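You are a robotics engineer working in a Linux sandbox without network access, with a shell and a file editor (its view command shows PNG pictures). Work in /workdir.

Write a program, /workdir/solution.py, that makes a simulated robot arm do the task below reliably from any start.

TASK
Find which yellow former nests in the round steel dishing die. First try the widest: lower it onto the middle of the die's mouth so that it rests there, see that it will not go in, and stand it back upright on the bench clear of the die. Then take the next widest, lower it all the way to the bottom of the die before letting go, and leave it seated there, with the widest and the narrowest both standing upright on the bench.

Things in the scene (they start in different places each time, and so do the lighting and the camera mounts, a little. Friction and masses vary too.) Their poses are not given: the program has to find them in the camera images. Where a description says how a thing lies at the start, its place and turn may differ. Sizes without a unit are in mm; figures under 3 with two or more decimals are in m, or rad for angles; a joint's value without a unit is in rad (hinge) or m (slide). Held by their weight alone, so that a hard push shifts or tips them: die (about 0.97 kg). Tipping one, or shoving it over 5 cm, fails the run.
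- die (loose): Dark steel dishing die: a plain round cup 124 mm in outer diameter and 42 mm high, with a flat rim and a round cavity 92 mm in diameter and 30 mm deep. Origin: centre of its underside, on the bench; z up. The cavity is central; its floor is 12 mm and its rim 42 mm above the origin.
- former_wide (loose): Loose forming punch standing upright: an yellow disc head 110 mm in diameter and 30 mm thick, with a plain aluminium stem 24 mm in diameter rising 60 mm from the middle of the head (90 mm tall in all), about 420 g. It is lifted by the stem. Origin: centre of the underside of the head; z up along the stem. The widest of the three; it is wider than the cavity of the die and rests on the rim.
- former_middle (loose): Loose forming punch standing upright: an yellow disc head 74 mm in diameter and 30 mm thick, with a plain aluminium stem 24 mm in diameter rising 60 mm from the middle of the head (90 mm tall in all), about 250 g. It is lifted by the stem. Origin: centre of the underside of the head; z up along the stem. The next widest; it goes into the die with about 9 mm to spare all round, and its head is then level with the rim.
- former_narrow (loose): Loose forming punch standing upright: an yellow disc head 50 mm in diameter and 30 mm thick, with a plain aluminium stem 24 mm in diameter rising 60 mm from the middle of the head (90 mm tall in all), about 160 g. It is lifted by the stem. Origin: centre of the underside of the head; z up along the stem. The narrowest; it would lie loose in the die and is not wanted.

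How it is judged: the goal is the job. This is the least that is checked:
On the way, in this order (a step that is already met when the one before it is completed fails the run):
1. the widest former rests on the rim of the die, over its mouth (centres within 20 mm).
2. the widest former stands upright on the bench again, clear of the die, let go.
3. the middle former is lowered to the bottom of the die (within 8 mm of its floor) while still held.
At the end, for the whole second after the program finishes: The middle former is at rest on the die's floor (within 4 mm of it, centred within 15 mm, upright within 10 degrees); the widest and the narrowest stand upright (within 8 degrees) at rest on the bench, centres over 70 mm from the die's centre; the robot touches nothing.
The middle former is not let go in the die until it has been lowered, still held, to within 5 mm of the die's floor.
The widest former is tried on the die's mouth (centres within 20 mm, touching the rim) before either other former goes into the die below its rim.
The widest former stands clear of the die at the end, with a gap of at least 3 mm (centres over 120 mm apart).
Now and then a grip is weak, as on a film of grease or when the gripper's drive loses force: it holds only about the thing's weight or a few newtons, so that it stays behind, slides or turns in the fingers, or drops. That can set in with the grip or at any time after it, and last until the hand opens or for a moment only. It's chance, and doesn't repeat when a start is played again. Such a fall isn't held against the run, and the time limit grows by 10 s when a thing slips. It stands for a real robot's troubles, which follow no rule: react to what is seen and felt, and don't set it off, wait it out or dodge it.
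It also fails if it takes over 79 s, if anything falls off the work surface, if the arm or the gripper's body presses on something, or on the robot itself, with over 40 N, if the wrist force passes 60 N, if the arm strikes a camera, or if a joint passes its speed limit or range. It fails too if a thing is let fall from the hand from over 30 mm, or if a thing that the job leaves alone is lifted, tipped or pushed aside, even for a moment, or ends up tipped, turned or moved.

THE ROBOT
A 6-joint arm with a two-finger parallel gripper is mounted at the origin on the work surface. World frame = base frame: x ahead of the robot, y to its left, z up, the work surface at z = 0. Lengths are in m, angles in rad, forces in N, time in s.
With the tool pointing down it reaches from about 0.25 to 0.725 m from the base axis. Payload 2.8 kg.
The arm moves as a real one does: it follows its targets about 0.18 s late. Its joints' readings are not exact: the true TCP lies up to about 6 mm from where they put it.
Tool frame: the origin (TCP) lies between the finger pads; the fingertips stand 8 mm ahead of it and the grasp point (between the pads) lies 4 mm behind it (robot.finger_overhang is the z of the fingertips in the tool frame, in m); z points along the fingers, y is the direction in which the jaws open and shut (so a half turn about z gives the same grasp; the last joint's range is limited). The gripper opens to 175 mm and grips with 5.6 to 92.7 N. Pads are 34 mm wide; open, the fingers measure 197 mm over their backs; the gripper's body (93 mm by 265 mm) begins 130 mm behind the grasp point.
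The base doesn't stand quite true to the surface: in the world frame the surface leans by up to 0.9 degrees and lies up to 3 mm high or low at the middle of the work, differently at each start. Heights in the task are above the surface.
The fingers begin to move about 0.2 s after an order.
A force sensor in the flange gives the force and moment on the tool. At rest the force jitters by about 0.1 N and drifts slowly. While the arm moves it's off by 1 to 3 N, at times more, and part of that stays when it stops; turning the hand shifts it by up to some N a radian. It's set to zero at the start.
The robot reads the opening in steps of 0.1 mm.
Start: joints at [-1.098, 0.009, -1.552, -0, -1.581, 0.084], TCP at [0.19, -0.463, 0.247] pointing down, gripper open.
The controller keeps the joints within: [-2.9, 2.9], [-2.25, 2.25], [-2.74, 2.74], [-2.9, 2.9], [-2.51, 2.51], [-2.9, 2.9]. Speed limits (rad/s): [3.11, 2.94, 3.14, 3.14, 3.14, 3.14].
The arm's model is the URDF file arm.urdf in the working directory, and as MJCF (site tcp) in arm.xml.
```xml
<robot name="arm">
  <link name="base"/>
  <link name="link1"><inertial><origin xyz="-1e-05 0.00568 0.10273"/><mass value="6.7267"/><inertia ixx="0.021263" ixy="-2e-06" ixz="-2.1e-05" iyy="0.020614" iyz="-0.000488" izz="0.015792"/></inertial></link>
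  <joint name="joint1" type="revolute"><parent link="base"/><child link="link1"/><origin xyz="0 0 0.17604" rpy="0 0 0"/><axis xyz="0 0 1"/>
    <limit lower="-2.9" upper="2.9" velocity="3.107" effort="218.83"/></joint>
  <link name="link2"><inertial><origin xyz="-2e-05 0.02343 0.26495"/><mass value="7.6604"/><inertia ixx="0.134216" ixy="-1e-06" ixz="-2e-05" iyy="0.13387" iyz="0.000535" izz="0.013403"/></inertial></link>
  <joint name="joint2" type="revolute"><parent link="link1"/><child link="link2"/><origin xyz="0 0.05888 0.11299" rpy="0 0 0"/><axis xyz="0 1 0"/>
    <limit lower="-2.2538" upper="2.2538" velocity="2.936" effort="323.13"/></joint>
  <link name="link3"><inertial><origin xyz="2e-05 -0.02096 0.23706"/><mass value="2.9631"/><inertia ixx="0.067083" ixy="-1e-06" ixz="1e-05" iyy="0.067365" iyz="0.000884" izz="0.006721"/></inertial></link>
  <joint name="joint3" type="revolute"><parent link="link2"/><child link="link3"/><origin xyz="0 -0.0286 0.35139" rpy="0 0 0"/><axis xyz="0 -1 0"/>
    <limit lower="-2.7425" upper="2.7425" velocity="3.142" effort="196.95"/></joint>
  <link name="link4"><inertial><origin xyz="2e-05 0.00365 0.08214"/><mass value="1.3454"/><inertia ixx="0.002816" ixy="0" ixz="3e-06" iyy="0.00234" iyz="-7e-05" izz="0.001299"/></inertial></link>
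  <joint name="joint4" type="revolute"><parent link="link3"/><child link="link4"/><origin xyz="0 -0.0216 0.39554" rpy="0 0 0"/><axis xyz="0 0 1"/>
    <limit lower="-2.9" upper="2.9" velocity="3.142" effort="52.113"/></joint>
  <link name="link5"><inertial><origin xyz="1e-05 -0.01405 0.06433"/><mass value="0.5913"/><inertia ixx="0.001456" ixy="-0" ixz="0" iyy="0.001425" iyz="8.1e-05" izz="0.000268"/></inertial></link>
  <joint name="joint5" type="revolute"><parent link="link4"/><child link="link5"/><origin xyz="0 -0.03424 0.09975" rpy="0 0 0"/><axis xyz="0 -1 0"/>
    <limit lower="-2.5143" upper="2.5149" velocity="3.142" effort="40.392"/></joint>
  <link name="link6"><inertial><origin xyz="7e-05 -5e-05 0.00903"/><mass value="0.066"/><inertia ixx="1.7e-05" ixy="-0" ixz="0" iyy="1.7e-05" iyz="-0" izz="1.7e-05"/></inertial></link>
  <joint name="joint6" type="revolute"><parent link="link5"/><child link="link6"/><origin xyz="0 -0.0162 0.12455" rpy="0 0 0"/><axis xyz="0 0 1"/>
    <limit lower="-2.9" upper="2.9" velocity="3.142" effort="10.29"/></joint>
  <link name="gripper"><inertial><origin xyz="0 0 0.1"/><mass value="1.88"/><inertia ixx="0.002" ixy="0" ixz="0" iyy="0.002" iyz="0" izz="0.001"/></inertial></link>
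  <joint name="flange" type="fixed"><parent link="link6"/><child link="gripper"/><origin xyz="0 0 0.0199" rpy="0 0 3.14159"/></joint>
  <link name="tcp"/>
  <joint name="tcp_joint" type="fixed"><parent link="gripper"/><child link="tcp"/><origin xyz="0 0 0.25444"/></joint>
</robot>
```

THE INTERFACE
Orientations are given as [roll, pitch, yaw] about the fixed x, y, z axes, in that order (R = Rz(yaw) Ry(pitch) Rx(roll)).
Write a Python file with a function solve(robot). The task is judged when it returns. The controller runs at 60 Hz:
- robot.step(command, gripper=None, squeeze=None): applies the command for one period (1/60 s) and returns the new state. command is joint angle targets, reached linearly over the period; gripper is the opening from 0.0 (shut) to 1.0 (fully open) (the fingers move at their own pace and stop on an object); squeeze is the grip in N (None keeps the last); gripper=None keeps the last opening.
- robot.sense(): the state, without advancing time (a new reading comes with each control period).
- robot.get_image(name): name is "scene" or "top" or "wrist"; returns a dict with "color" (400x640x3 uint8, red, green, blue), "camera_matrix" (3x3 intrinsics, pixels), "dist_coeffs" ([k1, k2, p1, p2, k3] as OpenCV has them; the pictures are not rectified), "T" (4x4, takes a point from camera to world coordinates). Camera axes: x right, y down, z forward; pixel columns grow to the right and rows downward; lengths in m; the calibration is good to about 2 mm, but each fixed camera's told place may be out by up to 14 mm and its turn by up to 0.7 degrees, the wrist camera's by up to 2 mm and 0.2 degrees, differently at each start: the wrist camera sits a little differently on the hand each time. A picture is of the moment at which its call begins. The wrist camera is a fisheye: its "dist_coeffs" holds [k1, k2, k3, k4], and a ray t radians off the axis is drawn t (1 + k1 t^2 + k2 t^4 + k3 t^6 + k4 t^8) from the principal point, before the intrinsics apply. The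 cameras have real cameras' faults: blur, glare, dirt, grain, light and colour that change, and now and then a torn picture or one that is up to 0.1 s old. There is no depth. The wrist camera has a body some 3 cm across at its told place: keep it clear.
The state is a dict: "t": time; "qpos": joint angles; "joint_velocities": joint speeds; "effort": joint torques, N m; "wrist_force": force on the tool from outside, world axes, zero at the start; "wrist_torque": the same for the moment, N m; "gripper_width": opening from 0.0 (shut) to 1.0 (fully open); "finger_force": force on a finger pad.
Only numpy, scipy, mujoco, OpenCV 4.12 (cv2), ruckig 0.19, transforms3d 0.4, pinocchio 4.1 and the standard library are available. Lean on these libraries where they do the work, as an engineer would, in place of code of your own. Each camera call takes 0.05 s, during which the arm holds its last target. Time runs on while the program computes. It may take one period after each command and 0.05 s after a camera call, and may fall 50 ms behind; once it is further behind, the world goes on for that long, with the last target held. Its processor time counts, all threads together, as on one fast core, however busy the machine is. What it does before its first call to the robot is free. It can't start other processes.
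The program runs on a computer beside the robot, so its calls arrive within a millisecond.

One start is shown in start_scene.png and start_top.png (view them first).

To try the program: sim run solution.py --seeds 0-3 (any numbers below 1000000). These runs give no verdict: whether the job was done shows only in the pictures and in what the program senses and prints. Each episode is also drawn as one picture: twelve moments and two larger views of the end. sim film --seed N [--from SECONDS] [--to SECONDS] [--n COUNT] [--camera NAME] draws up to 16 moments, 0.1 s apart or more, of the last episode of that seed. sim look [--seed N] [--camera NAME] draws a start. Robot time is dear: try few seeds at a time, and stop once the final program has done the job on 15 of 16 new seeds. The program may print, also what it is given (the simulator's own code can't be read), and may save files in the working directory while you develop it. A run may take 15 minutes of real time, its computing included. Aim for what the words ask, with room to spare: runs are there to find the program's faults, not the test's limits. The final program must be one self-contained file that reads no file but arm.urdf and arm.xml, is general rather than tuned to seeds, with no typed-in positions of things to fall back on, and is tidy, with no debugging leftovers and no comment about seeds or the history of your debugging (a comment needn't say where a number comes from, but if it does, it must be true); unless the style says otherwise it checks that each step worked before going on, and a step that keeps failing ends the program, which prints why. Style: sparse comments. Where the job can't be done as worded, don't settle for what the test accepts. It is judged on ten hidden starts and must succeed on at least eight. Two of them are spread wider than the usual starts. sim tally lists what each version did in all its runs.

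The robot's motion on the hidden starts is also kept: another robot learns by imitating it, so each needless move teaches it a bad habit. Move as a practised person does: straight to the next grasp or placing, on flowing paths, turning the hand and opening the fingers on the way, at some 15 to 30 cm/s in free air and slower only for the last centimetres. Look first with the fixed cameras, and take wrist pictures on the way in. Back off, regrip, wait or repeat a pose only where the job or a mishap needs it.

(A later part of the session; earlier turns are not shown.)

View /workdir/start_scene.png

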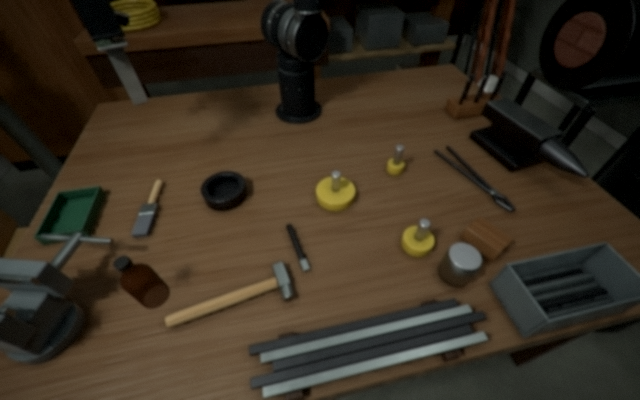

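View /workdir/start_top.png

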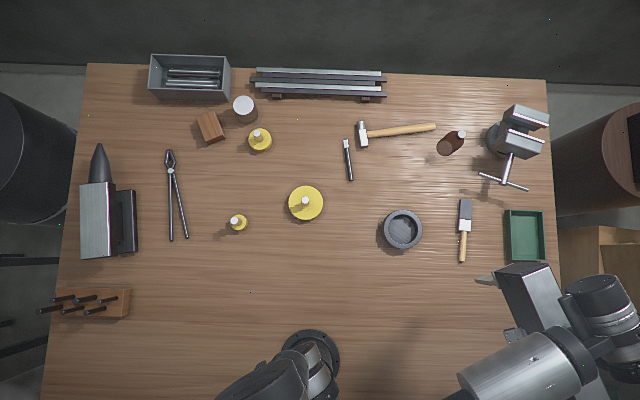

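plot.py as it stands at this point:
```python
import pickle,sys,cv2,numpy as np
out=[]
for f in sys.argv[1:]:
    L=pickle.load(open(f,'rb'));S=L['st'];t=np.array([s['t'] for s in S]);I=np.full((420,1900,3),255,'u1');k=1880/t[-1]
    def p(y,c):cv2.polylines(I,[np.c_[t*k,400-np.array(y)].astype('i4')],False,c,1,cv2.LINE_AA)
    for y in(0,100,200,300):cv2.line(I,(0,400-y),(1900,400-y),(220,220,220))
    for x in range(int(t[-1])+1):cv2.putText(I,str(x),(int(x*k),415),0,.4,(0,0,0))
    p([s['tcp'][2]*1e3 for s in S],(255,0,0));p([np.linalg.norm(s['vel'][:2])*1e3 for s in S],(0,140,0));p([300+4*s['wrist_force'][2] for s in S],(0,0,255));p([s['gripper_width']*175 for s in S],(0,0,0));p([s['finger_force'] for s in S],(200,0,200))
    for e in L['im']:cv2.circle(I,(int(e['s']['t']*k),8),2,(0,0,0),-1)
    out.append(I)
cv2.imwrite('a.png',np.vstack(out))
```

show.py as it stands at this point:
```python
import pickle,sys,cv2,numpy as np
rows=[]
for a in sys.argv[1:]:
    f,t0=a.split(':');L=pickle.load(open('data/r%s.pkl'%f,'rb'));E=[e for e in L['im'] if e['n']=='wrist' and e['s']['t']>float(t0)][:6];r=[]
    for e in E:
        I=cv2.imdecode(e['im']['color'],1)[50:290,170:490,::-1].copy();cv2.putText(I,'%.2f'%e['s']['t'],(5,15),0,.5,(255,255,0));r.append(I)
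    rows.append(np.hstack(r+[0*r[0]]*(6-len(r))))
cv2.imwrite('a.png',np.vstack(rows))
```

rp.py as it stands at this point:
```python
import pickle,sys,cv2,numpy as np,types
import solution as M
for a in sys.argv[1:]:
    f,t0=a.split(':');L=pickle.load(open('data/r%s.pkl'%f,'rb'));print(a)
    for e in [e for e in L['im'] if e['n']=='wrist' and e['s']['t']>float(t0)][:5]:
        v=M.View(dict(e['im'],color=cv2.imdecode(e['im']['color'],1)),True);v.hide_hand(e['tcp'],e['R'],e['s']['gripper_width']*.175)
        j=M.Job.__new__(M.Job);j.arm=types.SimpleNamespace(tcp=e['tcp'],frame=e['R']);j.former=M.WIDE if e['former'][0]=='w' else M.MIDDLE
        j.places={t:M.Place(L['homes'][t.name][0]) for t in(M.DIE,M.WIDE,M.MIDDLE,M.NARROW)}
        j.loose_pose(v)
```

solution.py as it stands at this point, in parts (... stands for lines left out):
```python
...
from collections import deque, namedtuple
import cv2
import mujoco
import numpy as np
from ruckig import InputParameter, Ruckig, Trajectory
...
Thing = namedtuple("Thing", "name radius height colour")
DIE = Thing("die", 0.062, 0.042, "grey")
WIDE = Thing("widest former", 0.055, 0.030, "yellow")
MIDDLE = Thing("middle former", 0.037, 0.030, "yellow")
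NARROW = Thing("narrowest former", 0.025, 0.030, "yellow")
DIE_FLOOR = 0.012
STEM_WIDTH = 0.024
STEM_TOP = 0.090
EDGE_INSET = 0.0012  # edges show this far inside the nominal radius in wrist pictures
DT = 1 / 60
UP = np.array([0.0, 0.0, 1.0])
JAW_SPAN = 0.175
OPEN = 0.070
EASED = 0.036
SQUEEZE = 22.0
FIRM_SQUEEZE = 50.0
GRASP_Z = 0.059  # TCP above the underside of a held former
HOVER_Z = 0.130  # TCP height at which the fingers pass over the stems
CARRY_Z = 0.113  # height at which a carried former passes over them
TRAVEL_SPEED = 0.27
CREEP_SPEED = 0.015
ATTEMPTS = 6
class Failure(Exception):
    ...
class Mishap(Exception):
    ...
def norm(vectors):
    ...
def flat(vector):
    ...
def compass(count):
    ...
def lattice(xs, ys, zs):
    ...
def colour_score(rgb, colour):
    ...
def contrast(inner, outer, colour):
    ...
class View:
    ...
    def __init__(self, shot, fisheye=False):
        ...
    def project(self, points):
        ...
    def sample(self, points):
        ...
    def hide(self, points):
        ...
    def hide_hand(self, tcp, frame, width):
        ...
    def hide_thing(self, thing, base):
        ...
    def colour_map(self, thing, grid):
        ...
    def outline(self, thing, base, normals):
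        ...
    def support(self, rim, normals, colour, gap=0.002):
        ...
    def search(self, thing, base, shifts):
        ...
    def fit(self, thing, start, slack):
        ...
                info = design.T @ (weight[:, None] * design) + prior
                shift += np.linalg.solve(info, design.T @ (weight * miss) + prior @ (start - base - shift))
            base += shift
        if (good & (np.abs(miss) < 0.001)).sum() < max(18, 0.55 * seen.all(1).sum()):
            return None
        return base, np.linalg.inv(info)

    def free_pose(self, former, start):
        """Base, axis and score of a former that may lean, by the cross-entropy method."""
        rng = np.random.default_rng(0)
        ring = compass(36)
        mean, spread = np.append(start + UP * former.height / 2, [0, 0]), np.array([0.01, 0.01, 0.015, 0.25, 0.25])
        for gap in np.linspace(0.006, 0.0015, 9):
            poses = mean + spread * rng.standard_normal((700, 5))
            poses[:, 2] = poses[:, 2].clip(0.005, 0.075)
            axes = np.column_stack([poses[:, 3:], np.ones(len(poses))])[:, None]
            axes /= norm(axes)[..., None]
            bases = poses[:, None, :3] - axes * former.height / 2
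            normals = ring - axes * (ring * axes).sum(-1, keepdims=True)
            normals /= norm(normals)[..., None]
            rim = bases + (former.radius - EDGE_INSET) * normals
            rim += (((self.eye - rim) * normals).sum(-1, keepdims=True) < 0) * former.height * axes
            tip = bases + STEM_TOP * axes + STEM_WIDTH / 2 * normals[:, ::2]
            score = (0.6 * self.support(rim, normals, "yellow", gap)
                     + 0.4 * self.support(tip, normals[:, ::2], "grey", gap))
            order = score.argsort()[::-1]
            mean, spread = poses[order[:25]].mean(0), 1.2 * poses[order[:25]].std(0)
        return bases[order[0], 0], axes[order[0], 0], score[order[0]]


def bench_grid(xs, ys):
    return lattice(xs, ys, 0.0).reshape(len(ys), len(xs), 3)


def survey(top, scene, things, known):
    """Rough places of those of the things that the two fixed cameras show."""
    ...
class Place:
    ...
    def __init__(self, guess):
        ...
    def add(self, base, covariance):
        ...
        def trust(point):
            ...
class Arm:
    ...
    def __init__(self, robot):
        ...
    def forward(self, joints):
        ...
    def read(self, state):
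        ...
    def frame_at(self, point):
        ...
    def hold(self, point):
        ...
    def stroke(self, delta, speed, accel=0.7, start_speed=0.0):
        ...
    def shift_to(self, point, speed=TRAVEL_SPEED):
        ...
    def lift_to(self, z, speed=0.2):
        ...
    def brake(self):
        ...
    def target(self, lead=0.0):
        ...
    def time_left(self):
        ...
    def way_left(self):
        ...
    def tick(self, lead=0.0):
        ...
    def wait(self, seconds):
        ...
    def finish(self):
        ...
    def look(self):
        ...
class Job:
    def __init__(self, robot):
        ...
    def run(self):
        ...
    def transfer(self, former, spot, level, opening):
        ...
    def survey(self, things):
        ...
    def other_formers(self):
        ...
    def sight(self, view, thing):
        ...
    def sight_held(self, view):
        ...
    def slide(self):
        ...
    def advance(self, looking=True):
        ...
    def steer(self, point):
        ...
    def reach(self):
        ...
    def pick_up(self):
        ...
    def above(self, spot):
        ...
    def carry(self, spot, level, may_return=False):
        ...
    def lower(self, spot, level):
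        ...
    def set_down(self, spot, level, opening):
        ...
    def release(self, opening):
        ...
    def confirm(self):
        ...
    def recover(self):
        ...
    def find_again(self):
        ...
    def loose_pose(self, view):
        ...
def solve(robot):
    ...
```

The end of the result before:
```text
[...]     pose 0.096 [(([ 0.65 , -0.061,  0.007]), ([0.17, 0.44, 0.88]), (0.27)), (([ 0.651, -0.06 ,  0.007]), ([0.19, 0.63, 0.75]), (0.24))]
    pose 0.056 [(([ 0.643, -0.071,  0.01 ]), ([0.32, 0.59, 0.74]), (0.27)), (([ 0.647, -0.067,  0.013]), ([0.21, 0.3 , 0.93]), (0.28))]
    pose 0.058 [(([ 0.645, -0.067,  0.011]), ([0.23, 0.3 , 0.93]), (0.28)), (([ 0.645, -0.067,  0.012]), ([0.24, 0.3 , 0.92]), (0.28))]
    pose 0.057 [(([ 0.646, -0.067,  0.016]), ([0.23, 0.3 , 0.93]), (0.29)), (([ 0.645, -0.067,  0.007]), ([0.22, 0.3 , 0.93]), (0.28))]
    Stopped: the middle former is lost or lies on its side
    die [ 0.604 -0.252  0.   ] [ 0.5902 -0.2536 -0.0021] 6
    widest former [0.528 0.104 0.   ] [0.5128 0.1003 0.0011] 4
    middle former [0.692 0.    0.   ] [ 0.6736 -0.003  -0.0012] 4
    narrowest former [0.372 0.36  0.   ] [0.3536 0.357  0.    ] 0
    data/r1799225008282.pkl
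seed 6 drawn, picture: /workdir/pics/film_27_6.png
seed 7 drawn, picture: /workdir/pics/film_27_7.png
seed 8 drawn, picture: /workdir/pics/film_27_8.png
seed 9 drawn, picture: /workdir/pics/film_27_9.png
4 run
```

```bash
cd /workdir; python plot.py data/r1799225027913.pkl; cp a.png b.png; python show.py 1799225005214:17.1 1799225008282:17 1799225027913:4.5 1799225027913:7.5;  python - <<'E'
import pickle
L=pickle.load(open('data/r1799225027913.pkl','rb'))
for s in L['st'][::2]:
    if 4.4<s['t']<5.4 or 8<s['t']<8.9:print('%.2f z%.3f'%(s['t'],s['tcp'][2]),s['wrist_force'].round(1),'%.1f %.1f'%(s['gripper_width']*175,s['finger_force']))
E
```

View /workdir/a.png

```text
4.41 z0.068 [-3.3  0.1 -0.4] 70.0 0.0
4.44 z0.067 [-2.7  0.1 -0.7] 70.0 0.0
4.47 z0.066 [-2.8  0.4 -0.4] 70.0 0.0
4.51 z0.066 [-3.   0.4 -0.3] 70.0 0.0
4.54 z0.066 [-3.5  0.2  0.2] 67.2 0.0
4.58 z0.065 [-3.1  0.7  0.3] 61.4 0.0
4.61 z0.065 [-3.4  0.8 -0.1] 54.3 0.0
4.64 z0.065 [-3.5  0.6  0.3] 46.6 0.0
4.67 z0.065 [-3.2  0.6  0.4] 38.5 0.0
4.71 z0.065 [-3.2  0.3  0.7] 30.2 0.0
4.74 z0.065 [-8.4  6.3  1.8] 23.5 21.1
4.83 z0.065 [-2.8 -0.6  4.8] 23.5 22.0
4.86 z0.065 [-2.9 -0.7  5.7] 23.5 22.0
4.89 z0.065 [-2.8 -0.7  5.9] 23.5 22.0
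4.92 z0.065 [-2.8 -0.7  5.9] 23.5 22.0
4.96 z0.065 [-2.6 -0.2  0.7] 23.5 22.0
4.99 z0.065 [-2.8 -0.   1. ] 23.5 22.0
5.03 z0.065 [-1.7  1.8 -0.7] 23.5 22.0
5.06 z0.065 [-3.3  0.8 -3.5] 23.5 22.0
5.09 z0.066 [-3.8  0.7 -3.8] 23.5 22.0
5.12 z0.068 [-3.7  0.5 -4. ] 23.5 22.0
5.16 z0.070 [-3.7 -0.2 -4.8] 23.5 22.0
5.19 z0.074 [-3.5 -0.5 -4. ] 23.5 22.0
5.28 z0.088 [-3.7 -0.6 -2.2] 23.1 22.0
5.31 z0.095 [-3.8 -0.3 -2.3] 22.3 21.4
5.34 z0.101 [-2.4 -0.7 -1.1] 11.3 0.0
5.38 z0.107 [-2.9 -0.5 -0.7] 5.7 0.0
8.01 z0.067 [-3.7  0.1  0.4] 67.2 0.0
8.04 z0.067 [-3.1  0.2  0.2] 61.4 0.0
8.07 z0.067 [-3.3  0.4  0.3] 54.3 0.0
8.11 z0.067 [-3.3  0.3 -0.1] 46.6 0.0
8.14 z0.067 [-3.2  0.2  0.2] 38.5 0.0
8.18 z0.067 [-3.3  0.3 -0.1] 30.2 0.0
8.21 z0.067 [-9.4  6.6  3. ] 23.5 21.1
8.29 z0.067 [-2.7 -1.2  3.5] 23.5 22.0
8.32 z0.067 [-2.9 -0.8  3.9] 23.5 22.0
8.36 z0.067 [-2.7 -0.9  3.5] 23.5 22.0
8.39 z0.067 [-2.7  0.   1. ] 23.6 16.5
8.43 z0.067 [-2.5 -0.1  0. ] 23.7 10.1
8.46 z0.067 [-2.4 -0.4  0. ] 23.7 9.0
8.49 z0.067 [-2.1  1.6 -0.4] 23.7 8.8
8.53 z0.067 [-3.3  1.5 -2.2] 23.7 8.7
8.56 z0.067 [-3.4  0.9 -2.9] 23.7 8.7
8.59 z0.069 [-3.8  1.1 -2.4] 23.7 8.7
8.62 z0.072 [-3.8  1.  -2.4] 23.7 8.7
8.71 z0.076 [-2.3 -0.7 -3. ] 23.6 8.7
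8.74 z0.090 [-2.7 -0.4 -1.2] 23.5 8.6
8.78 z0.096 [-3.3  0.  -0.2] 21.8 0.0
8.81 z0.102 [-3.1  0.6 -0.5] 10.9 0.0
8.84 z0.108 [-3.1 -0.  -0.5] 5.3 0.0
8.88 z0.115 [-2.6 -0.2 -0. ] 2.7 0.0
```

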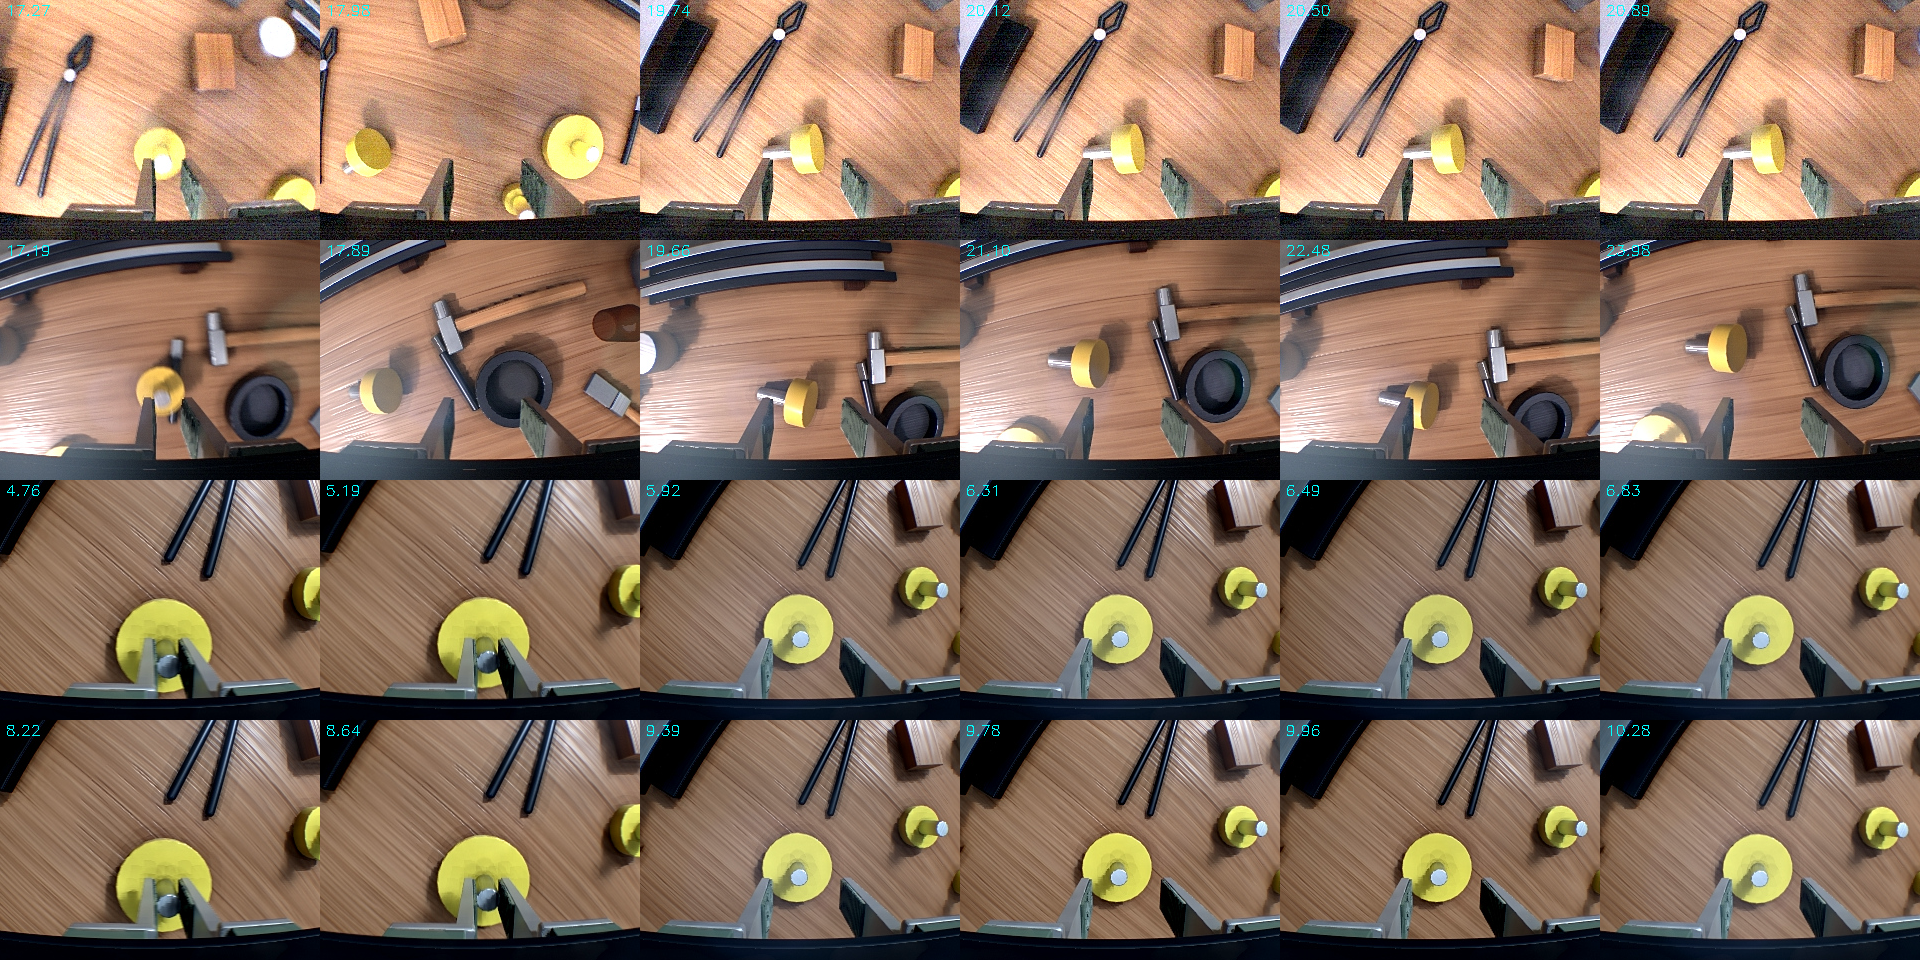

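```bash
cd /workdir; python - <<'E'
s=open('solution.py').read()
a=s.index('    def free_pose');b=s.index('def bench_grid')
s=s[:a]+'''    def pose_support(self, former, centres, axes, gap):
        """Edge support for a former with its head at each centre, turned any way."""
        centres, axes = centres[:, None], axes[:, None]
        rays = unit(centres - self.eye)
        across = unit(np.cross(axes, rays))
        ring = compass(24)
        spokes = ring[:, :1] * across + ring[:, 1:2] * np.cross(axes, across)
        facing = -np.sign(dot(axes, rays))
        ends = facing * np.sign(dot(spokes, rays) + 1e-9) * axes * former.height / 2
        rim = (former.radius - EDGE_INSET) * spokes + ends
        normals = unit(np.cross(np.cross(axes, spokes), rays))
        head = self.support(centres + rim, normals * np.sign(dot(normals, rim)), "yellow", gap)
        tip = centres + (STEM_TOP - former.height / 2) * axes
        sides = across * np.tile([-1, 1], 4)[:, None]
        stem = np.concatenate([tip + STEM_WIDTH / 2 * spokes[:, ::2],
                               tip + STEM_WIDTH / 2 * sides - axes * 0.004 * np.arange(8)[:, None]], axis=1)
        normals = np.concatenate([(normals * np.sign(dot(normals, spokes)))[:, ::2], sides], axis=1)
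        return 0.6 * head + 0.4 * self.support(stem, normals, "grey", gap)

    def free_pose(self, former, start):
        """Base, axis and score of a former that may lean or lie, by an annealed random search."""
        rng = np.random.default_rng(0)
        elite = np.array([[*start[:2], 0.0, *axis] for axis in [*compass(16), *compass(8) + UP, *[UP] * 8]])
        for scale in np.geomspace(1, 0.1, 9):
            noise = rng.standard_normal((40 * len(elite), 6)) * [0.009, 0.009, 0.015, 0.25, 0.25, 0.25]
            poses = np.repeat(elite, 40, axis=0) + scale * noise
            raised = poses[:, 2] = poses[:, 2].clip(0, DIE.height)
            axes = poses[:, 3:] = unit(poses[:, 3:])
            sag = np.maximum(former.radius * norm(axes[:, :2]) + np.abs(axes[:, 2]) * former.height / 2,
                             STEM_WIDTH / 2 - axes[:, 2] * (STEM_TOP - former.height / 2))
            # The samples slide along the line of sight, so that height and place do not interfere.
            rays = flat(poses[:, :3]) + UP * former.height - self.eye
            centres = self.eye + rays * ((raised + sag - self.eye[2]) / rays[:, 2])[:, None]
            score = self.pose_support(former, centres, axes, 0.001 + 0.005 * scale) - raised
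            order = score.argsort()[::-1][:len(elite)]
            elite = poses[order]
        best = order[0]
        return centres[best] - axes[best] * former.height / 2, axes[best], score[best]


'''+s[b:]
s=s.replace('''def flat(''','''def unit(vectors):
    return vectors / (norm(vectors)[..., None] + 1e-12)


def dot(a, b):
    return (a * b).sum(-1, keepdims=True)


def flat(''')
open('solution.py','w').write(s)
E
cat > rp.py <<'E'
import pickle,sys,cv2,numpy as np,types,time
import solution as M
rows=[]
for a in sys.argv[1:]:
    f,t0=a.split(':');L=pickle.load(open('data/r%s.pkl'%f,'rb'));r=[]
    for e in [e for e in L['im'] if e['n']=='wrist' and e['s']['t']>float(t0)][:5]:
        I=cv2.imdecode(e['im']['color'],1)
        v=M.View(dict(e['im'],color=I),True);v.hide_hand(e['tcp'],e['R'],e['s']['gripper_width']*.175)
        j=M.Job.__new__(M.Job);j.arm=types.SimpleNamespace(tcp=e['tcp'],frame=e['R']);F=j.former=M.WIDE if e['former'][0]=='w' else M.MIDDLE
        j.places={t:M.Place(L['homes'][t.name][0]) for t in(M.DIE,M.WIDE,M.MIDDLE,M.NARROW)}
        t=time.process_time();b,ax,sc=j.loose_pose(v);t=time.process_time()-t
        u=M.unit(np.cross(ax,[.3,1,0]));w=np.cross(ax,u);c=M.compass(20);ring=c[:,:1]*u+c[:,1:2]*w
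        P=v.project(np.vstack([b+F.radius*ring,b+F.radius*ring+.03*ax,b+.09*ax+.012*ring[::2]]));u0,v0=np.clip(v.project(b+.03*ax).astype(int)-[64,48],0,[500,300])
        J=cv2.resize(I[v0:v0+96,u0:u0+128,::-1],None,fx=3,fy=3)
        for p in P:cv2.circle(J,tuple(((p-[u0,v0])*3+1).astype(int).tolist()),1,(0,0,255),-1)
        cv2.putText(J,'s%.2f tilt%d z%.3f %.2fs'%(sc,np.degrees(np.arccos(ax[2])),b[2],t),(5,15),0,.55,(255,255,0),2);r.append(J)
    rows.append(np.hstack(r+[0*r[0]]*(5-len(r))))
cv2.imwrite('a.png',np.vstack(rows))
E
python rp.py 1799224785621:5.6 1799224795308:6.6 1799224862019:20.2 1799224838032:20.2 1799225005214:17.8 1799225008282:17.8 1799225027913:26 >/dev/null
```

View /workdir/a.png

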